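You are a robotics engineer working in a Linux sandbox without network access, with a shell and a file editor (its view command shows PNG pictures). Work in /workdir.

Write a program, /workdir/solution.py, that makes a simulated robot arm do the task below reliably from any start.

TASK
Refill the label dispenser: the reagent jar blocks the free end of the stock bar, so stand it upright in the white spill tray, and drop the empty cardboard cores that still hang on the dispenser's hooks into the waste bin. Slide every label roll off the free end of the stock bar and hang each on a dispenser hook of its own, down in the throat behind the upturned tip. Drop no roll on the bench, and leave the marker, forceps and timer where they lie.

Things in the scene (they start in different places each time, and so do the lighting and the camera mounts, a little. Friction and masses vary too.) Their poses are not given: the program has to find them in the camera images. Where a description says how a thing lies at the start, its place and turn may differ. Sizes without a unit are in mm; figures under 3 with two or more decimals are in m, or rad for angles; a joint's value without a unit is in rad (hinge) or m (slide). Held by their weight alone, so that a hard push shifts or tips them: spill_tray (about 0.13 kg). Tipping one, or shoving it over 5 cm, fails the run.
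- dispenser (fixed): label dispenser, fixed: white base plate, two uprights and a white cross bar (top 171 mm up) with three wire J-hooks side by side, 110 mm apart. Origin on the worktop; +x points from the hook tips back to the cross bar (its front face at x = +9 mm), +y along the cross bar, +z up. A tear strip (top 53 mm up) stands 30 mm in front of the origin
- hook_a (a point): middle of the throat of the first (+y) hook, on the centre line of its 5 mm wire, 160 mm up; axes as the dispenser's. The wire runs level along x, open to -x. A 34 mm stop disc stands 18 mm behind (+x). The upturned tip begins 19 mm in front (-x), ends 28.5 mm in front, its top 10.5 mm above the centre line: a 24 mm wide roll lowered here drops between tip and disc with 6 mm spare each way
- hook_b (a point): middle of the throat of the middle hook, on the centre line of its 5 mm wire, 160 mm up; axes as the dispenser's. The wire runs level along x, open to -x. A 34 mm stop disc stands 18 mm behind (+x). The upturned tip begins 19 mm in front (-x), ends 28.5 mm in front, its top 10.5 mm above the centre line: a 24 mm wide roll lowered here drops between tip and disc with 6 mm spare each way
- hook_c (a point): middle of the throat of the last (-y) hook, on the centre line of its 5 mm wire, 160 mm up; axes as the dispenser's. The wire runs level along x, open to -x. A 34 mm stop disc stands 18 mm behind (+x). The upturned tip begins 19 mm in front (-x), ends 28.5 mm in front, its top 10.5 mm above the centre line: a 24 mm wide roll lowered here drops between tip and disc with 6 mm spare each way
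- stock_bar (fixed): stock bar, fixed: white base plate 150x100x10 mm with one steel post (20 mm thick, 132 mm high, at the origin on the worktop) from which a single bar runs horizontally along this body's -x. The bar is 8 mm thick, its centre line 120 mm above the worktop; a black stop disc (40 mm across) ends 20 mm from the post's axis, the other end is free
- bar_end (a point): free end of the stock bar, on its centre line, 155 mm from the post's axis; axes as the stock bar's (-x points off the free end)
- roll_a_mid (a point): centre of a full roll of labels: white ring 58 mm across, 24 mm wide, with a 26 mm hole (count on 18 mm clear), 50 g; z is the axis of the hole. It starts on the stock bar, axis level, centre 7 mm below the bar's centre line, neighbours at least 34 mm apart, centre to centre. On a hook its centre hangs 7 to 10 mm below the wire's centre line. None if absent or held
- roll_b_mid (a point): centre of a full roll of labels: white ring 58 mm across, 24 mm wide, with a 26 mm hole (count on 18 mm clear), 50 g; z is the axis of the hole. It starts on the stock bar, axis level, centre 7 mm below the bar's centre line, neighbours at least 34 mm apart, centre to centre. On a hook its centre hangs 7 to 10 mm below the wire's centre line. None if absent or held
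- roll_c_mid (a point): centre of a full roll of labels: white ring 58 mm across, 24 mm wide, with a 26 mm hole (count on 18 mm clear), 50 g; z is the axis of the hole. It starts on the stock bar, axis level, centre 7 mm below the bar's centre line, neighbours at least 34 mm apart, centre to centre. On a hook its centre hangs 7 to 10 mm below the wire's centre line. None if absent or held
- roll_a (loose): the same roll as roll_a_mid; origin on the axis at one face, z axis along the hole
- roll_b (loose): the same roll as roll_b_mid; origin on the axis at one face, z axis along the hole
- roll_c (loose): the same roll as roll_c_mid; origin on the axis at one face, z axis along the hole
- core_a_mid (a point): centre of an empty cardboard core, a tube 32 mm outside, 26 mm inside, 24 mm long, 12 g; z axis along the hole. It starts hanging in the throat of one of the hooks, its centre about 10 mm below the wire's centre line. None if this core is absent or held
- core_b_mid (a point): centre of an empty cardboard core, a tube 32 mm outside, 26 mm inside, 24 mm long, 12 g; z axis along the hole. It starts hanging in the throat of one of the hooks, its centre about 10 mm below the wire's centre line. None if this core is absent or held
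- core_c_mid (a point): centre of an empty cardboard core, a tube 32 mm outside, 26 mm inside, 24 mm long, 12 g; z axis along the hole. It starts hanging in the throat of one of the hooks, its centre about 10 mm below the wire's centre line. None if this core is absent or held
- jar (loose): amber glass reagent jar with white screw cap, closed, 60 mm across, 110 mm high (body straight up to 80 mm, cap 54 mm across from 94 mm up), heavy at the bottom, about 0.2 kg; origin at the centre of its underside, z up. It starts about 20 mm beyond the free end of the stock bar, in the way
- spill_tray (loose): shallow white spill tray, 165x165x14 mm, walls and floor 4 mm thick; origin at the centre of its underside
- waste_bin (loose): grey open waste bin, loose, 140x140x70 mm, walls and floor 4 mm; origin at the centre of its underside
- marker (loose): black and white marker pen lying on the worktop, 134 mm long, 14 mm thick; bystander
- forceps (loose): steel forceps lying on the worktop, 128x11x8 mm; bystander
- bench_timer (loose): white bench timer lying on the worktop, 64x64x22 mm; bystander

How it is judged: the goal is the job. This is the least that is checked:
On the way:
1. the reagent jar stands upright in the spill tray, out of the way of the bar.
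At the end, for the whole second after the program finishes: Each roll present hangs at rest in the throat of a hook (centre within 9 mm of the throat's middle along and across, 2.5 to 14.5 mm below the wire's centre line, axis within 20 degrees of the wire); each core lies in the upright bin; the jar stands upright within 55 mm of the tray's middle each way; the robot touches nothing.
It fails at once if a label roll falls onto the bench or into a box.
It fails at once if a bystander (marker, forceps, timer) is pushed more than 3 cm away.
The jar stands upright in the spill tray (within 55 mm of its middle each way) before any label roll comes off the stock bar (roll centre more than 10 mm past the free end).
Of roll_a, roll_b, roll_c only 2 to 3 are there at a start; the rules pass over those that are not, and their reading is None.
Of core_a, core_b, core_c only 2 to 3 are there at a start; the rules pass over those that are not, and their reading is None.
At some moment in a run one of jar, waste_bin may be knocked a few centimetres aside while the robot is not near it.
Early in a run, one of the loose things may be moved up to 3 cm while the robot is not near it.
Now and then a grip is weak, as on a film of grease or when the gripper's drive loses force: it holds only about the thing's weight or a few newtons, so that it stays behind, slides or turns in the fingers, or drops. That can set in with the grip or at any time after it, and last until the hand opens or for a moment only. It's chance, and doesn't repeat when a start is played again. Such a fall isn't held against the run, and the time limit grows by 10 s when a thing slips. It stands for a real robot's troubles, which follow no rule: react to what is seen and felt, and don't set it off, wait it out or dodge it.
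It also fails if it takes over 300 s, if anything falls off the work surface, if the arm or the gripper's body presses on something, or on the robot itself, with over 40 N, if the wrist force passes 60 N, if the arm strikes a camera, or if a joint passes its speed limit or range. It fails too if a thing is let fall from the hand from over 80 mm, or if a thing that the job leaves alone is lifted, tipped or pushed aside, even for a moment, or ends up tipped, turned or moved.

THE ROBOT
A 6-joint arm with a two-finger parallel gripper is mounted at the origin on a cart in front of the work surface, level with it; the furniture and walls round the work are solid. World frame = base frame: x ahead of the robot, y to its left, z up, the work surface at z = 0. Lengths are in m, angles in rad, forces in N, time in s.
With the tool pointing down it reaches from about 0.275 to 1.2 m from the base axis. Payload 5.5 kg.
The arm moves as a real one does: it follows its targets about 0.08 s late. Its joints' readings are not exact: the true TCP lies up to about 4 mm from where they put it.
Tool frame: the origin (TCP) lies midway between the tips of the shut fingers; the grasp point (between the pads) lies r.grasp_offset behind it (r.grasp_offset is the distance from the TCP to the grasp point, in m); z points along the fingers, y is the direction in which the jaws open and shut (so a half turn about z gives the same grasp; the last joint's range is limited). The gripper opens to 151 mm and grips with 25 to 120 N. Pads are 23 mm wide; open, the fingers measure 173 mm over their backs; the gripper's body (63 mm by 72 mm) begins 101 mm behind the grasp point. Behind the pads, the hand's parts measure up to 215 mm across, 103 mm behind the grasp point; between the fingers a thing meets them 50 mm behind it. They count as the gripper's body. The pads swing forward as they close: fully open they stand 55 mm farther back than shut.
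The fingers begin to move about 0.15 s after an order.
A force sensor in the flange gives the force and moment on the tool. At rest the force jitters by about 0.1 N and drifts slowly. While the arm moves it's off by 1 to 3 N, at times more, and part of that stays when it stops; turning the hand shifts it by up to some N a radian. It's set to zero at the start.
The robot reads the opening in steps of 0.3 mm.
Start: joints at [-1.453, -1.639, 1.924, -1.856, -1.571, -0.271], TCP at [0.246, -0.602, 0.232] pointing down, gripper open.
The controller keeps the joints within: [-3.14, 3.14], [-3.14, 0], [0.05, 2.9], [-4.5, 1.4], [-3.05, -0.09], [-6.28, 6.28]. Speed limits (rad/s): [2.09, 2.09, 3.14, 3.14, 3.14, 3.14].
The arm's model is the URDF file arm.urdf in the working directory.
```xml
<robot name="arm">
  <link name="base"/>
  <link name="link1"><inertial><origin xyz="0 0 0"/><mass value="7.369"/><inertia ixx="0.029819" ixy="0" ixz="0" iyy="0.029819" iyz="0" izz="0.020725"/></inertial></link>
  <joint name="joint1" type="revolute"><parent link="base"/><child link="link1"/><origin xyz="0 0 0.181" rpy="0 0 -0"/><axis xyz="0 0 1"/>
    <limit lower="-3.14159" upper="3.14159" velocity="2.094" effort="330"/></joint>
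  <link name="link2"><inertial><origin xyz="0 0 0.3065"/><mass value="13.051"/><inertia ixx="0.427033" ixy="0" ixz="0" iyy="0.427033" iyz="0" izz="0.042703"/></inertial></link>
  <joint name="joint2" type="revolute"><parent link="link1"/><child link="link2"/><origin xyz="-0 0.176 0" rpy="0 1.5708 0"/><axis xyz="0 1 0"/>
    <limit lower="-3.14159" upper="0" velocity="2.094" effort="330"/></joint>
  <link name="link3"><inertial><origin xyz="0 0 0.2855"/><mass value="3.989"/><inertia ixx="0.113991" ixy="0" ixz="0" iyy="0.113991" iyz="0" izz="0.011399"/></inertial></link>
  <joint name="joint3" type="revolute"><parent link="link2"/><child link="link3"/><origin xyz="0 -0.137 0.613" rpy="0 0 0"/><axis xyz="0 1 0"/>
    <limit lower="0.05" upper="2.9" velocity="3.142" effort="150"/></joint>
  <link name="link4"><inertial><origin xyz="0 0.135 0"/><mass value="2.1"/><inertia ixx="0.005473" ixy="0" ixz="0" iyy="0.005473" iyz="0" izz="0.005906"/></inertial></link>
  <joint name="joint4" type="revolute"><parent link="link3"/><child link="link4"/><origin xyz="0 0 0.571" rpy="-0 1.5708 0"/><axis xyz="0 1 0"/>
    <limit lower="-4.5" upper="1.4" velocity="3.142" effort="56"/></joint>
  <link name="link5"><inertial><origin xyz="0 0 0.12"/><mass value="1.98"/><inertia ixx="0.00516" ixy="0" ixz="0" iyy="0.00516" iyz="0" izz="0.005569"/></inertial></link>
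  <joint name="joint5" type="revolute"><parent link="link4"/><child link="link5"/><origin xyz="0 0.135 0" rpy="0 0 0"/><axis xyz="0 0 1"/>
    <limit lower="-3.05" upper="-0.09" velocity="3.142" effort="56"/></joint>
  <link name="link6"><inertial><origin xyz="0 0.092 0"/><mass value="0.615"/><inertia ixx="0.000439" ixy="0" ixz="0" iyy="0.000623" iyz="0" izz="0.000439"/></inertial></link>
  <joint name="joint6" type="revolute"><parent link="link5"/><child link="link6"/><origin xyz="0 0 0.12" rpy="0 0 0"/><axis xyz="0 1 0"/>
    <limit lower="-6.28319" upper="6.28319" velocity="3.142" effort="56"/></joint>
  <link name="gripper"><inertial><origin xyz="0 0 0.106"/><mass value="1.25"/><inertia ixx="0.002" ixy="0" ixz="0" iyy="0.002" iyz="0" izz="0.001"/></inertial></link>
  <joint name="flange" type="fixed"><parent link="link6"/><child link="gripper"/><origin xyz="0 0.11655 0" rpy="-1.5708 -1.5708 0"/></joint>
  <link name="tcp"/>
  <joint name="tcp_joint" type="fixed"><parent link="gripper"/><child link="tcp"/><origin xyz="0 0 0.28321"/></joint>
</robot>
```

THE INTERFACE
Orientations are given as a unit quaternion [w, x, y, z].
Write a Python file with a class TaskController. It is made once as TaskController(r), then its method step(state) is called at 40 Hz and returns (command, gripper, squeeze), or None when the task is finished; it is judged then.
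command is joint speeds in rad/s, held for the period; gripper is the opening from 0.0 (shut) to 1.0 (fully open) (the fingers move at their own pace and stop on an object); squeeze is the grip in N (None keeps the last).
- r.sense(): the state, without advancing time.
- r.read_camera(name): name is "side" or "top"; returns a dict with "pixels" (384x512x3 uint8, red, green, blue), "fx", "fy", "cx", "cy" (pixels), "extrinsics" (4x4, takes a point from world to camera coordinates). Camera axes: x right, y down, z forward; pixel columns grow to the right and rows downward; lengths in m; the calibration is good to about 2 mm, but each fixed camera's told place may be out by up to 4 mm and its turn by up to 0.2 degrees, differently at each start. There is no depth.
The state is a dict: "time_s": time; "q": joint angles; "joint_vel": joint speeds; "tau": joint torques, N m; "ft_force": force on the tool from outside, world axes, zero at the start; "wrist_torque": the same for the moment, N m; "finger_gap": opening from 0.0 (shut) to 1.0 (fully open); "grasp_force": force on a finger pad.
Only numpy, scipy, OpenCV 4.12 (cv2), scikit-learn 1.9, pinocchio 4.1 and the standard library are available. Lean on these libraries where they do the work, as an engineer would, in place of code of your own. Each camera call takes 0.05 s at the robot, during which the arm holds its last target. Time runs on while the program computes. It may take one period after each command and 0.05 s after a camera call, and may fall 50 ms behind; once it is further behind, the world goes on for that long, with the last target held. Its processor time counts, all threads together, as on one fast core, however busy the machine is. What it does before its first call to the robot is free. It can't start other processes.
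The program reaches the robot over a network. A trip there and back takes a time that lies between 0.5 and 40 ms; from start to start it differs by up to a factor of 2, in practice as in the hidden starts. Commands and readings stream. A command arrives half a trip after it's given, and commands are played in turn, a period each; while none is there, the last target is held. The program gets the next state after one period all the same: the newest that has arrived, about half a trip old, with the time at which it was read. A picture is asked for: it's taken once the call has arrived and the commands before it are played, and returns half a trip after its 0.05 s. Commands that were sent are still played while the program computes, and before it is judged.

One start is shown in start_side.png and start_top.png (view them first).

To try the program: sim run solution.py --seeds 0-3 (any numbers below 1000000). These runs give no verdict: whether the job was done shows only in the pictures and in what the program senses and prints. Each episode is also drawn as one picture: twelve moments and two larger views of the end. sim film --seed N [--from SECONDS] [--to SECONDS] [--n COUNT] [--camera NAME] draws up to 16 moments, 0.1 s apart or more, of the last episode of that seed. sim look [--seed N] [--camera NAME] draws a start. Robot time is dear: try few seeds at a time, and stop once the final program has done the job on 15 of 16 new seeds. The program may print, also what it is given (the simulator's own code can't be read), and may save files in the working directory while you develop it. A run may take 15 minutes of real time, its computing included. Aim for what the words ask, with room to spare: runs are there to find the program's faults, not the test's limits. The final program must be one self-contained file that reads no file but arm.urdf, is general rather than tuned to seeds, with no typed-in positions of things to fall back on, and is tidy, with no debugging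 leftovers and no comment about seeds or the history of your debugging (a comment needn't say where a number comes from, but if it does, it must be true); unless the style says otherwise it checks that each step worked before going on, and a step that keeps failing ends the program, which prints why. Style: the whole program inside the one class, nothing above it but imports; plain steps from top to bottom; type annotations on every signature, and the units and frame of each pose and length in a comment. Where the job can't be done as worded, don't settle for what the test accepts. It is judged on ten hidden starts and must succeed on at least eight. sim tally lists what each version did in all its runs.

View /workdir/start_side.png

View /workdir/start_top.png

```bash
cd /workdir; ls -la; sim --help; cat arm.urdf | head -50; nproc; python -V
```

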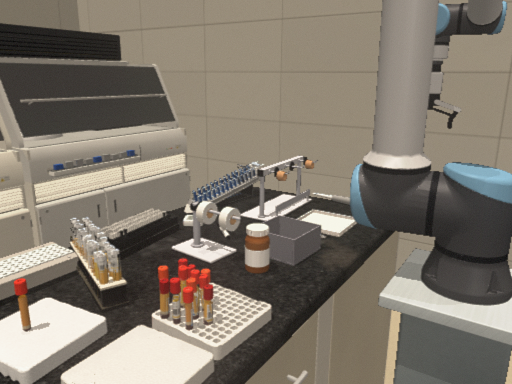

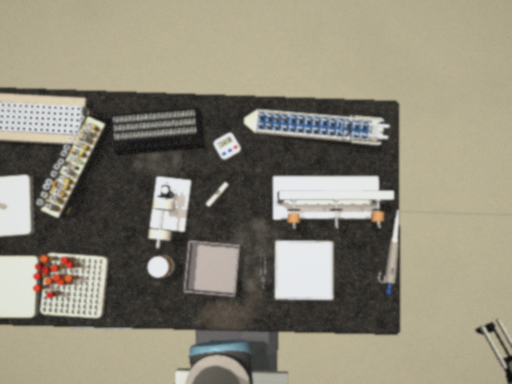

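```text
total 600
drwxr-xr-x  3 agent agent   4096 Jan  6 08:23 .
drwxr-xr-x 23 root  root    4096 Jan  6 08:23 ..
-rw-r--r--  1 agent agent   2863 Jan  1  1970 arm.urdf
drwxr-xr-x  2 agent agent   4096 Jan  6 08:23 pics
-rw-r--r--  1 agent agent 306725 Jan  1  1970 start_side.png
-rw-r--r--  1 agent agent 288861 Jan  1  1970 start_top.png
usage: sim [-h] {run,look,film,tally} ...

positional arguments:
  {run,look,film,tally}

options:
  -h, --help            show this help message and exit
<robot name="arm">
  <link name="base"/>
  <link name="link1"><inertial><origin xyz="0 0 0"/><mass value="7.369"/><inertia ixx="0.029819" ixy="0" ixz="0" iyy="0.029819" iyz="0" izz="0.020725"/></inertial></link>
  <joint name="joint1" type="revolute"><parent link="base"/><child link="link1"/><origin xyz="0 0 0.181" rpy="0 0 -0"/><axis xyz="0 0 1"/>
    <limit lower="-3.14159" upper="3.14159" velocity="2.094" effort="330"/></joint>
  <link name="link2"><inertial><origin xyz="0 0 0.3065"/><mass value="13.051"/><inertia ixx="0.427033" ixy="0" ixz="0" iyy="0.427033" iyz="0" izz="0.042703"/></inertial></link>
  <joint name="joint2" type="revolute"><parent link="link1"/><child link="link2"/><origin xyz="-0 0.176 0" rpy="0 1.5708 0"/><axis xyz="0 1 0"/>
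    <limit lower="-3.14159" upper="0" velocity="2.094" effort="330"/></joint>
  <link name="link3"><inertial><origin xyz="0 0 0.2855"/><mass value="3.989"/><inertia ixx="0.113991" ixy="0" ixz="0" iyy="0.113991" iyz="0" izz="0.011399"/></inertial></link>
  <joint name="joint3" type="revolute"><parent link="link2"/><child link="link3"/><origin xyz="0 -0.137 0.613" rpy="0 0 0"/><axis xyz="0 1 0"/>
    <limit lower="0.05" upper="2.9" velocity="3.142" effort="150"/></joint>
  <link name="link4"><inertial><origin xyz="0 0.135 0"/><mass value="2.1"/><inertia ixx="0.005473" ixy="0" ixz="0" iyy="0.005473" iyz="0" izz="0.005906"/></inertial></link>
  <joint name="joint4" type="revolute"><parent link="link3"/><child link="link4"/><origin xyz="0 0 0.571" rpy="-0 1.5708 0"/><axis xyz="0 1 0"/>
    <limit lower="-4.5" upper="1.4" velocity="3.142" effort="56"/></joint>
  <link name="link5"><inertial><origin xyz="0 0 0.12"/><mass value="1.98"/><inertia ixx="0.00516" ixy="0" ixz="0" iyy="0.00516" iyz="0" izz="0.005569"/></inertial></link>
  <joint name="joint5" type="revolute"><parent link="link4"/><child link="link5"/><origin xyz="0 0.135 0" rpy="0 0 0"/><axis xyz="0 0 1"/>
    <limit lower="-3.05" upper="-0.09" velocity="3.142" effort="56"/></joint>
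  <link name="link6"><inertial><origin xyz="0 0.092 0"/><mass value="0.615"/><inertia ixx="0.000439" ixy="0" ixz="0" iyy="0.000623" iyz="0" izz="0.000439"/></inertial></link>
  <joint name="joint6" type="revolute"><parent link="link5"/><child link="link6"/><origin xyz="0 0 0.12" rpy="0 0 0"/><axis xyz="0 1 0"/>
    <limit lower="-6.28319" upper="6.28319" velocity="3.142" effort="56"/></joint>
  <link name="gripper"><inertial><origin xyz="0 0 0.106"/><mass value="1.25"/><inertia ixx="0.002" ixy="0" ixz="0" iyy="0.002" iyz="0" izz="0.001"/></inertial></link>
  <joint name="flange" type="fixed"><parent link="link6"/><child link="gripper"/><origin xyz="0 0.11655 0" rpy="-1.5708 -1.5708 0"/></joint>
  <link name="tcp"/>
  <joint name="tcp_joint" type="fixed"><parent link="gripper"/><child link="tcp"/><origin xyz="0 0 0.28321"/></joint>
</robot>4
Python 3.13.15
```

```bash
cd /workdir; for c in run look film tally; do sim $c --help; done; ls pics; sim tally
cat > probe.py <<'E'
import numpy as np, pickle, time, os
class TaskController:
    def __init__(s,r):
        s.r=r
        print([a for a in dir(r) if not a.startswith('_')], r.grasp_offset)
        print(r.sense())
        d={n:[r.read_camera(n) for _ in range(3)] for n in ('side','top')}
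        for n in d: print(n,{k:v for k,v in d[n][0].items() if k!='pixels'}, np.linalg.inv(d[n][0]['extrinsics'])[:3,3])
        os.makedirs('data',exist_ok=True)
        pickle.dump(d,open('data/p_%d.pkl'%time.time_ns(),'wb'))
    def step(s,st): return None
E
sim run probe.py --seeds 0-3
```

```text
usage: sim run [-h] [--seeds SEEDS] [--film] program

positional arguments:
  program

options:
  -h, --help     show this help message and exit
  --seeds SEEDS
  --film
usage: sim look [-h] [--seed SEED] [--camera CAMERA]

options:
  -h, --help       show this help message and exit
  --seed SEED
  --camera CAMERA
usage: sim film [-h] [--seed SEED] [--from START] [--to STOP] [--n N]
                [--camera CAMERA]

options:
  -h, --help       show this help message and exit
  --seed SEED
  --from START
  --to STOP
  --n N
  --camera CAMERA
usage: sim tally [-h] [program]

positional arguments:
  program

options:
  -h, --help  show this help message and exit
no runs yet
seed 0: ran (1.71 s)
  peaks (forces smoothed over 0.04 s; joint_speed as a share of its limit): {'wrist_N': 0.04, 'joint_speed': 0.0}
  printed:
    ['IKError', 'grasp_offset', 'read_camera', 'sense'] 0.018
    {'time_s': 0.0, 'q': array([-1.45300148, -1.63870055,  1.9242027 , -1.85629958, -1.57079821,
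           -0.27100372]), 'joint_vel': array([ 0.00115397, -0.00098449, -0.00247205, -0.00143695, -0.00213253,
            0.00025016]), 'tau': array([ 4.38425224e-02, -4.04840394e+01, -4.71628343e+01, -4.58745838e+00,
            6.69883644e-03,  2.15843445e-02]), 'ft_force': array([0., 0., 0.]), 'wrist_torque': array([-7.89015563e-05, -1.11017010e-03,  6.71553441e-04]), 'grasp_force': 0.0, 'finger_gap': 1.0003846153846154}
    side {'fx': 425.04278953230676, 'fy': 425.04278953230676, 'cx': 254.71832879739054, 'cy': 191.42113657075615, 'extrinsics': array([[-0.83376993, -0.55187247, -0.01626274,  0.48311995],
           [-0.12638237,  0.21944646, -0.96740413,  0.19945983],
           [ 0.53745251, -0.80453715, -0.25271481,  1.00247671],
           [ 0.        ,  0.        ,  0.        ,  1.        ]])} [-0.11076453  1.0293796   0.45415583]
    top {'fx': 493.6547423571618, 'fy': 493.6547423571618, 'cx': 256.01599693863733, 'cy': 200.7136323118143, 'extrinsics': array([[ 0.00409505, -0.99998988,  0.00186042, -0.01979477],
           [-0.99597679, -0.00424514, -0.08951092,  0.63392377],
           [ 0.08951792, -0.00148638, -0.9959841 ,  1.37406852],
           [ 0.        ,  0.        ,  0.        ,  1.        ]])} [ 0.50845067 -0.01506108  1.42533033]
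seed 1: ran (1.67 s)
  peaks (forces smoothed over 0.04 s; joint_speed as a share of its limit): {'wrist_N': 0.04, 'joint_speed': 0.0}
  printed:
    ['IKError', 'grasp_offset', 'read_camera', 'sense'] 0.018
    {'time_s': 0.0, 'q': array([-1.45299969, -1.63869891,  1.92420021, -1.85630135, -1.57079771,
           -0.270999  ]), 'joint_vel': array([-0.00071013,  0.00032957, -0.00207447, -0.00042724,  0.00305468,
            0.00260223]), 'tau': array([  0.05556495, -40.55492484, -47.13607965,  -4.57943052,
             0.06643372,   0.05030109]), 'ft_force': array([0., 0., 0.]), 'wrist_torque': array([0.0128675 , 0.00857784, 0.00484862]), 'grasp_force': 0.0, 'finger_gap': 1.0003846153846154}
    side {'fx': 425.04278953230676, 'fy': 425.04278953230676, 'cx': 254.71832879739054, 'cy': 191.42113657075615, 'extrinsics': array([[-0.84295746, -0.53791477, -0.00839208,  0.4819237 ],
           [-0.1417056 ,  0.23705885, -0.9611049 ,  0.200092  ],
           [ 0.51898193, -0.80898134, -0.27605606,  1.01705536],
           [ 0.        ,  0.        ,  0.        ,  1.        ]])} [-0.09323802  1.0345791   0.47711804]
    top {'fx': 493.6547423571618, 'fy': 493.6547423571618, 'cx': 256.01599693863733, 'cy': 200.7136323118143, 'extrinsics': array([[-0.01935576, -0.99979071,  0.00662566, -0.02604066],
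           [-0.99771119,  0.01888522, -0.06492871,  0.60238898],
           [ 0.06479   , -0.00786724, -0.99786791,  1.38610499],
           [ 0.        ,  0.        ,  0.        ,  1.        ]])} [ 0.51070045 -0.02650665  1.42243457]
seed 2: ran (1.67 s)
  peaks (forces smoothed over 0.04 s; joint_speed as a share of its limit): {'wrist_N': 0.04, 'joint_speed': 0.0}
  printed:
    ['IKError', 'grasp_offset', 'read_camera', 'sense'] 0.018
    {'time_s': 0.0, 'q': array([-1.45299729, -1.63869885,  1.92420136, -1.85629974, -1.57079965,
           -0.27099757]), 'joint_vel': array([-0.00104629, -0.00135346,  0.00194164,  0.00065755,  0.00174851,
           -0.00173196]), 'tau': array([ 4.40367167e-02, -4.06025748e+01, -4.71649468e+01, -4.58853602e+00,
            1.16038719e-02, -3.89774409e-02]), 'ft_force': array([0., 0., 0.]), 'wrist_torque': array([-0.00019753,  0.00186937,  0.00140968]), 'grasp_force': 0.0, 'finger_gap': 1.0003846153846154}
    side {'fx': 425.04278953230676, 'fy': 425.04278953230676, 'cx': 254.71832879739054, 'cy': 191.42113657075615, 'extrinsics': array([[-0.82884546, -0.55895884, -0.02408784,  0.51261135],
           [-0.12748033,  0.23060391, -0.96466087,  0.20673879],
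           [ 0.54476047, -0.79648406, -0.26239126,  0.99115667],
           [ 0.        ,  0.        ,  0.        ,  1.        ]])} [-0.08871226  1.02829435  0.47185138]
    top {'fx': 493.6547423571618, 'fy': 493.6547423571618, 'cx': 256.01599693863733, 'cy': 200.7136323118143, 'extrinsics': array([[-0.02905108, -0.99956606, -0.00487022, -0.01161647],
           [-0.99590773,  0.02936121, -0.08547351,  0.61802065],
           [ 0.08557941,  0.00236719, -0.99632854,  1.40144657],
           [ 0.        ,  0.        ,  0.        ,  1.        ]])} [ 0.49521909 -0.03307475  1.44906904]
seed 3: ran (1.68 s)
  peaks (forces smoothed over 0.04 s; joint_speed as a share of its limit): {'wrist_N': 0.04, 'joint_speed': 0.0}
  printed:
    ['IKError', 'grasp_offset', 'read_camera', 'sense'] 0.018
    {'time_s': 0.0, 'q': array([-1.45299902, -1.63869917,  1.92419958, -1.85629995, -1.57079531,
           -0.27099994]), 'joint_vel': array([-0.00149022,  0.00120123,  0.00052244,  0.00119414, -0.00041738,
           -0.00109893]), 'tau': array([-1.20708641e-03, -4.06826315e+01, -4.71771251e+01, -4.52788953e+00,
            3.71127307e-02, -7.79050872e-03]), 'ft_force': array([0., 0., 0.]), 'wrist_torque': array([-0.01012987,  0.00158662,  0.00772226]), 'grasp_force': 0.0, 'finger_gap': 1.0003846153846154}
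    side {'fx': 425.04278953230676, 'fy': 425.04278953230676, 'cx': 254.71832879739054, 'cy': 191.42113657075615, 'extrinsics': array([[-0.81561181, -0.57790957,  0.02824713,  0.48848074],
           [-0.17823455,  0.20449955, -0.96250318,  0.22123903],
           [ 0.55046327, -0.79006358, -0.2697957 ,  0.99724907],
           [ 0.        ,  0.        ,  0.        ,  1.        ]])} [-0.11110589  1.02494458  0.4681986 ]
    top {'fx': 493.6547423571618, 'fy': 493.6547423571618, 'cx': 256.01599693863733, 'cy': 200.7136323118143, 'extrinsics': array([[-0.01257216, -0.99991041, -0.004594  , -0.02056613],
           [-0.99728617,  0.01287221, -0.0724886 ,  0.61445211],
           [ 0.07254124,  0.0036702 , -0.99735866,  1.40366913],
           [ 0.        ,  0.        ,  0.        ,  1.        ]])} [ 0.51070212 -0.03362538  1.44440786]
4 run
```

```bash
cd /workdir; ls pics data; sim look --seed 5; ls pics
cat > v.py <<'E'
import pickle,glob,cv2,numpy as np
fs=sorted(glob.glob('data/p_*.pkl'))
D=[pickle.load(open(f,'rb')) for f in fs]
for i,d in enumerate(D):
    a=np.array([x['pixels'] for x in d['top']]).astype(float); print(a.std(0,ddof=1).mean())
    t=cv2.resize(a.mean(0)[130:330,110:430].astype(np.uint8),None,fx=4,fy=4,interpolation=cv2.INTER_CUBIC)
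    a=np.array([x['pixels'] for x in d['side']]).astype(float); print(a.std(0,ddof=1).mean())
    s=cv2.resize(a.mean(0)[130:310,130:386].astype(np.uint8),None,fx=5,fy=5,interpolation=cv2.INTER_CUBIC)
    cv2.imwrite(f'v{i}.png',np.vstack([t,s])[:,:,::-1])
E
python v.py
```

View /workdir/v0.png

View /workdir/v1.png

View /workdir/v2.png

```text
data:
p_1799223875866516214.pkl
p_1799223875885083047.pkl
p_1799223875986701060.pkl
p_1799223878815330883.pkl

pics:
picture: /workdir/pics/look_1.png
look_1.png
1.4367104002156792
1.2441520484627704
1.442674674201659
1.2564323688715069
1.4268451070126484
1.316210391538701
1.4699857745478775
1.1965339396768526
```

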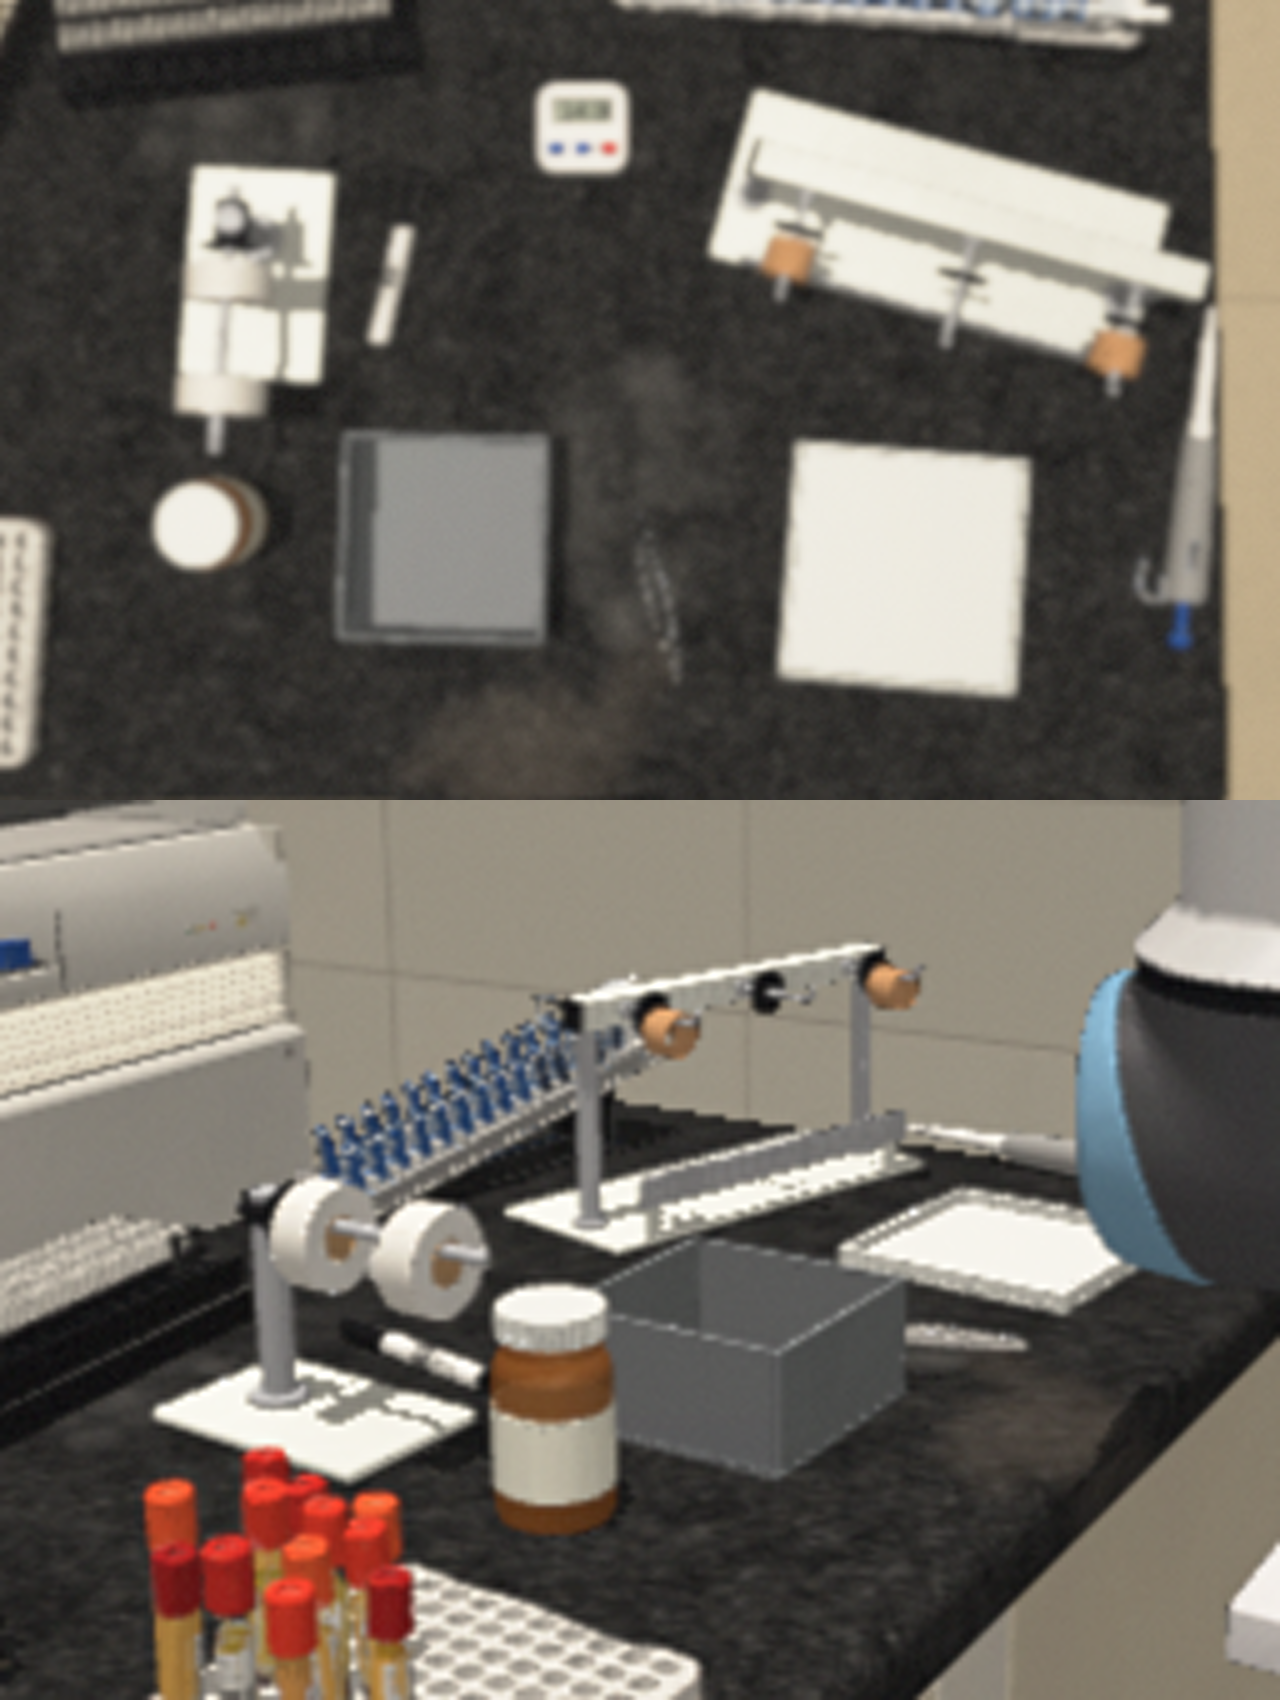

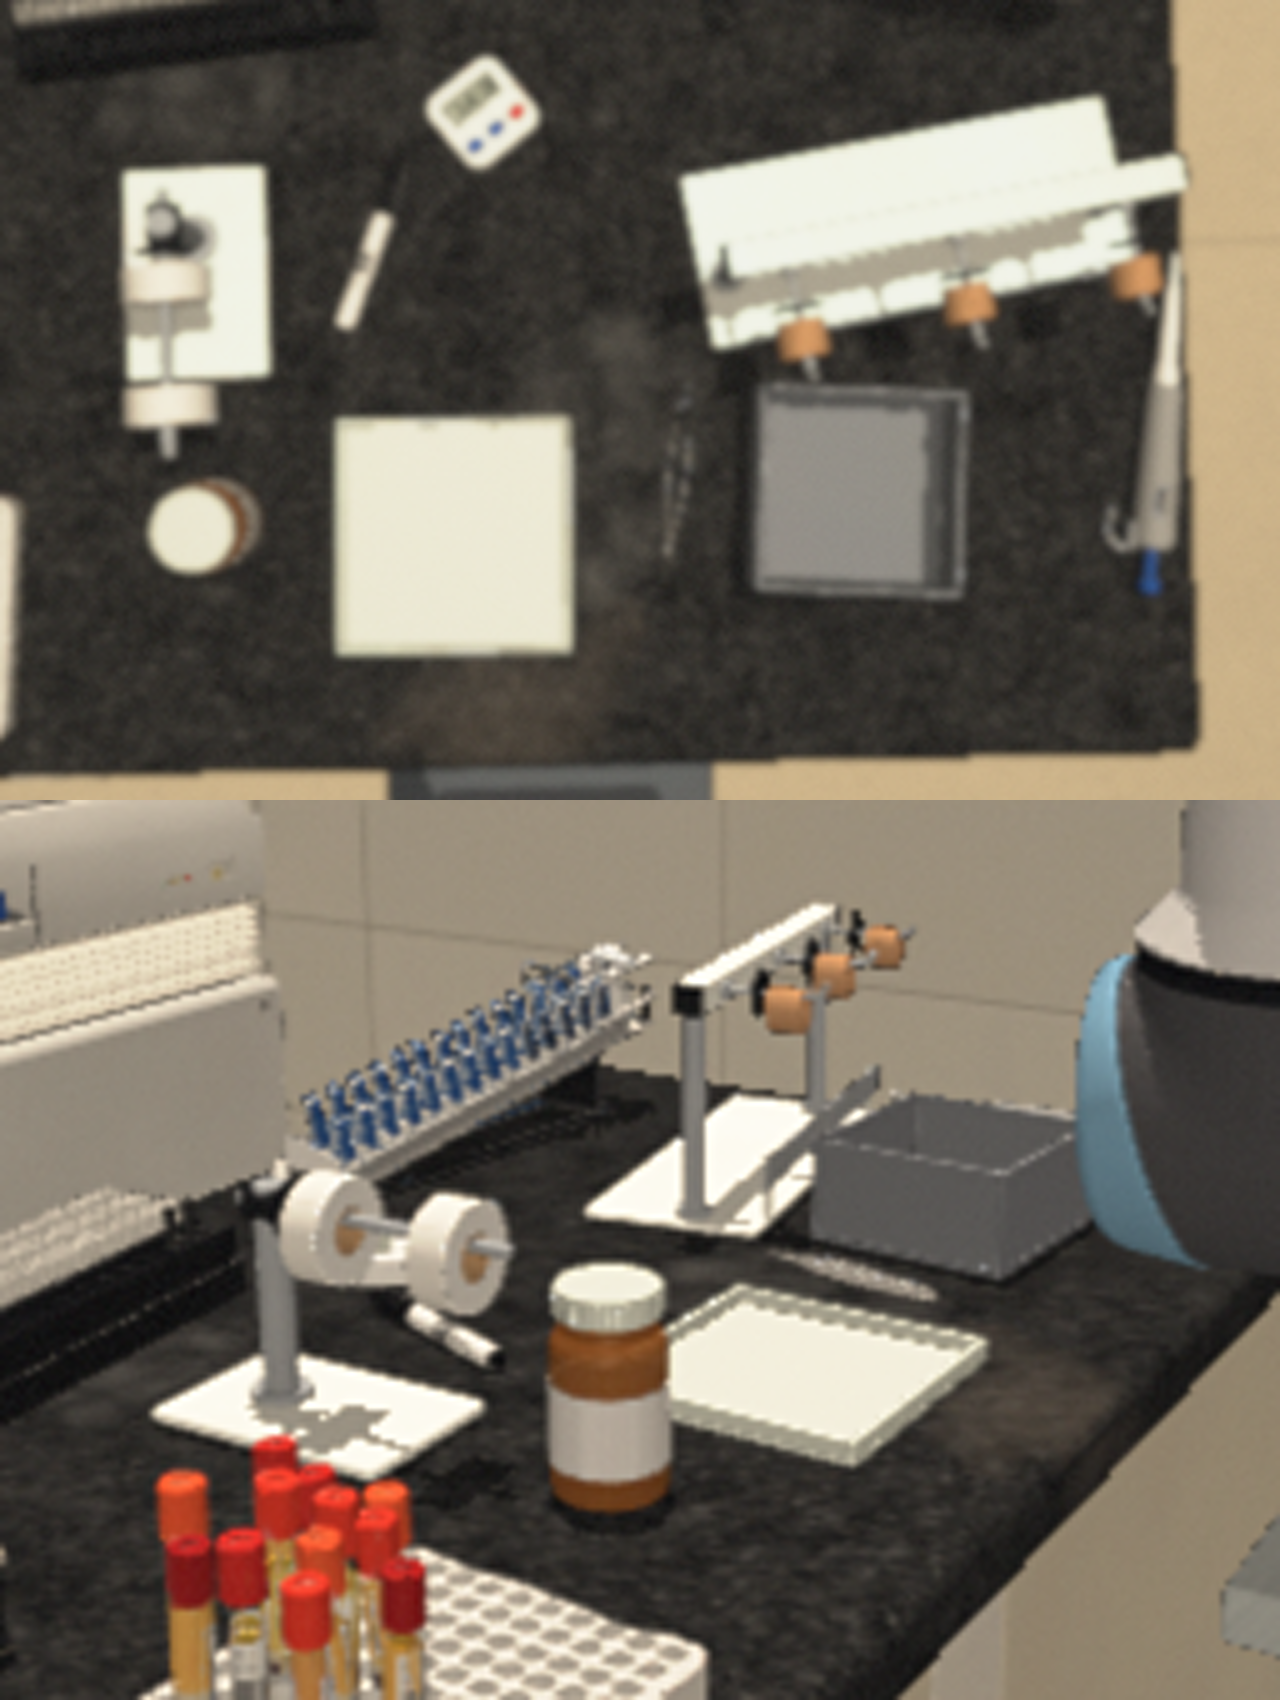

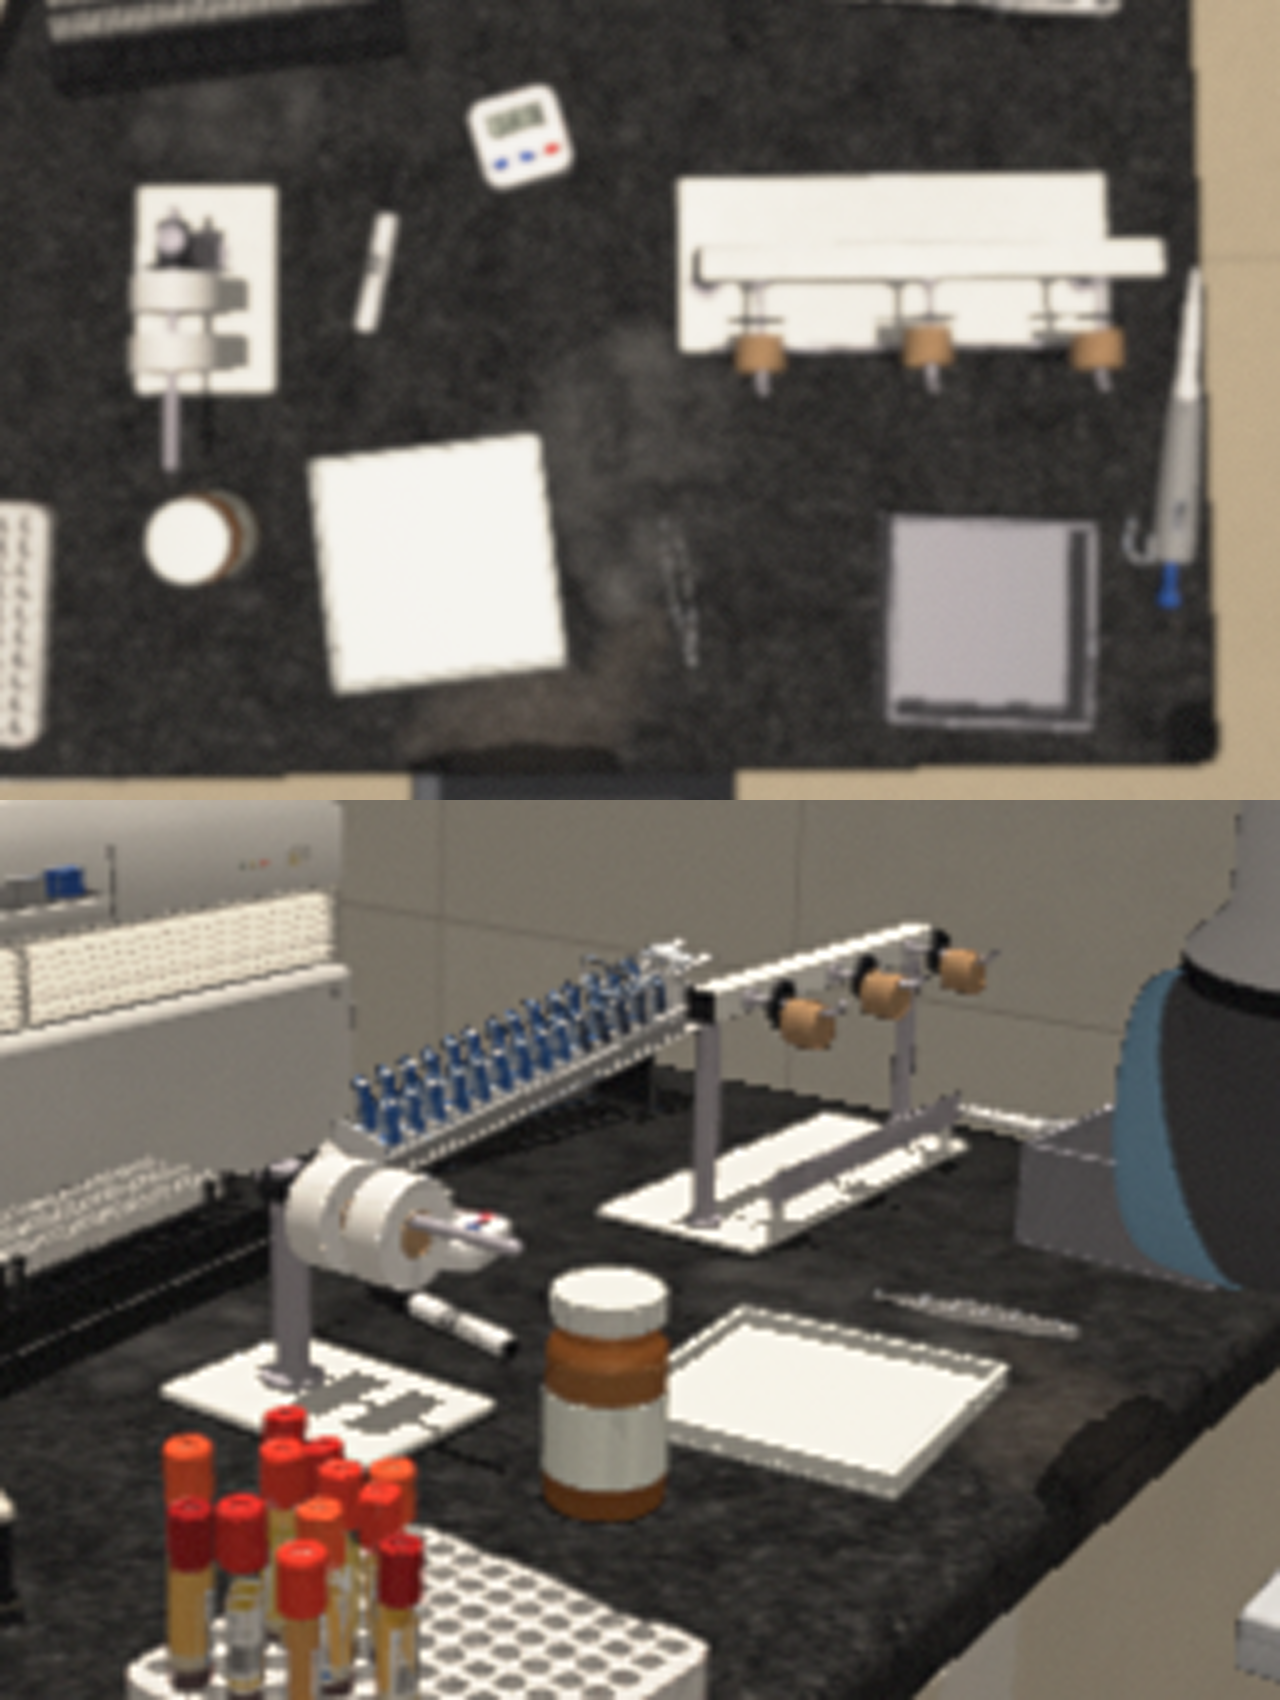

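```bash
cd /workdir; sed -i '/print/d;/for n in d/d' probe.py; sim run probe.py --seeds 4-23 | tail -2
cat > v.py <<'E'
import pickle,glob,cv2,numpy as np
fs=sorted(glob.glob('data/p_*.pkl'))
D=[pickle.load(open(f,'rb')) for f in fs]
T=[d['top'][0]['pixels'][80:340,60:460] for d in D]
S=[d['side'][0]['pixels'][110:320,60:460] for d in D]
cv2.imwrite('v0.png',np.vstack([np.hstack(T[i:i+4]) for i in range(0,24,4)])[:,:,::-1])
cv2.imwrite('v1.png',np.vstack([np.hstack(S[i:i+4]) for i in range(0,24,4)])[:,:,::-1])
E
python v.py
```

View /workdir/v0.png

View /workdir/v1.png

```text
  peaks (forces smoothed over 0.04 s; joint_speed as a share of its limit): {'wrist_N': 0.04, 'joint_speed': 0.0}
20 run
```

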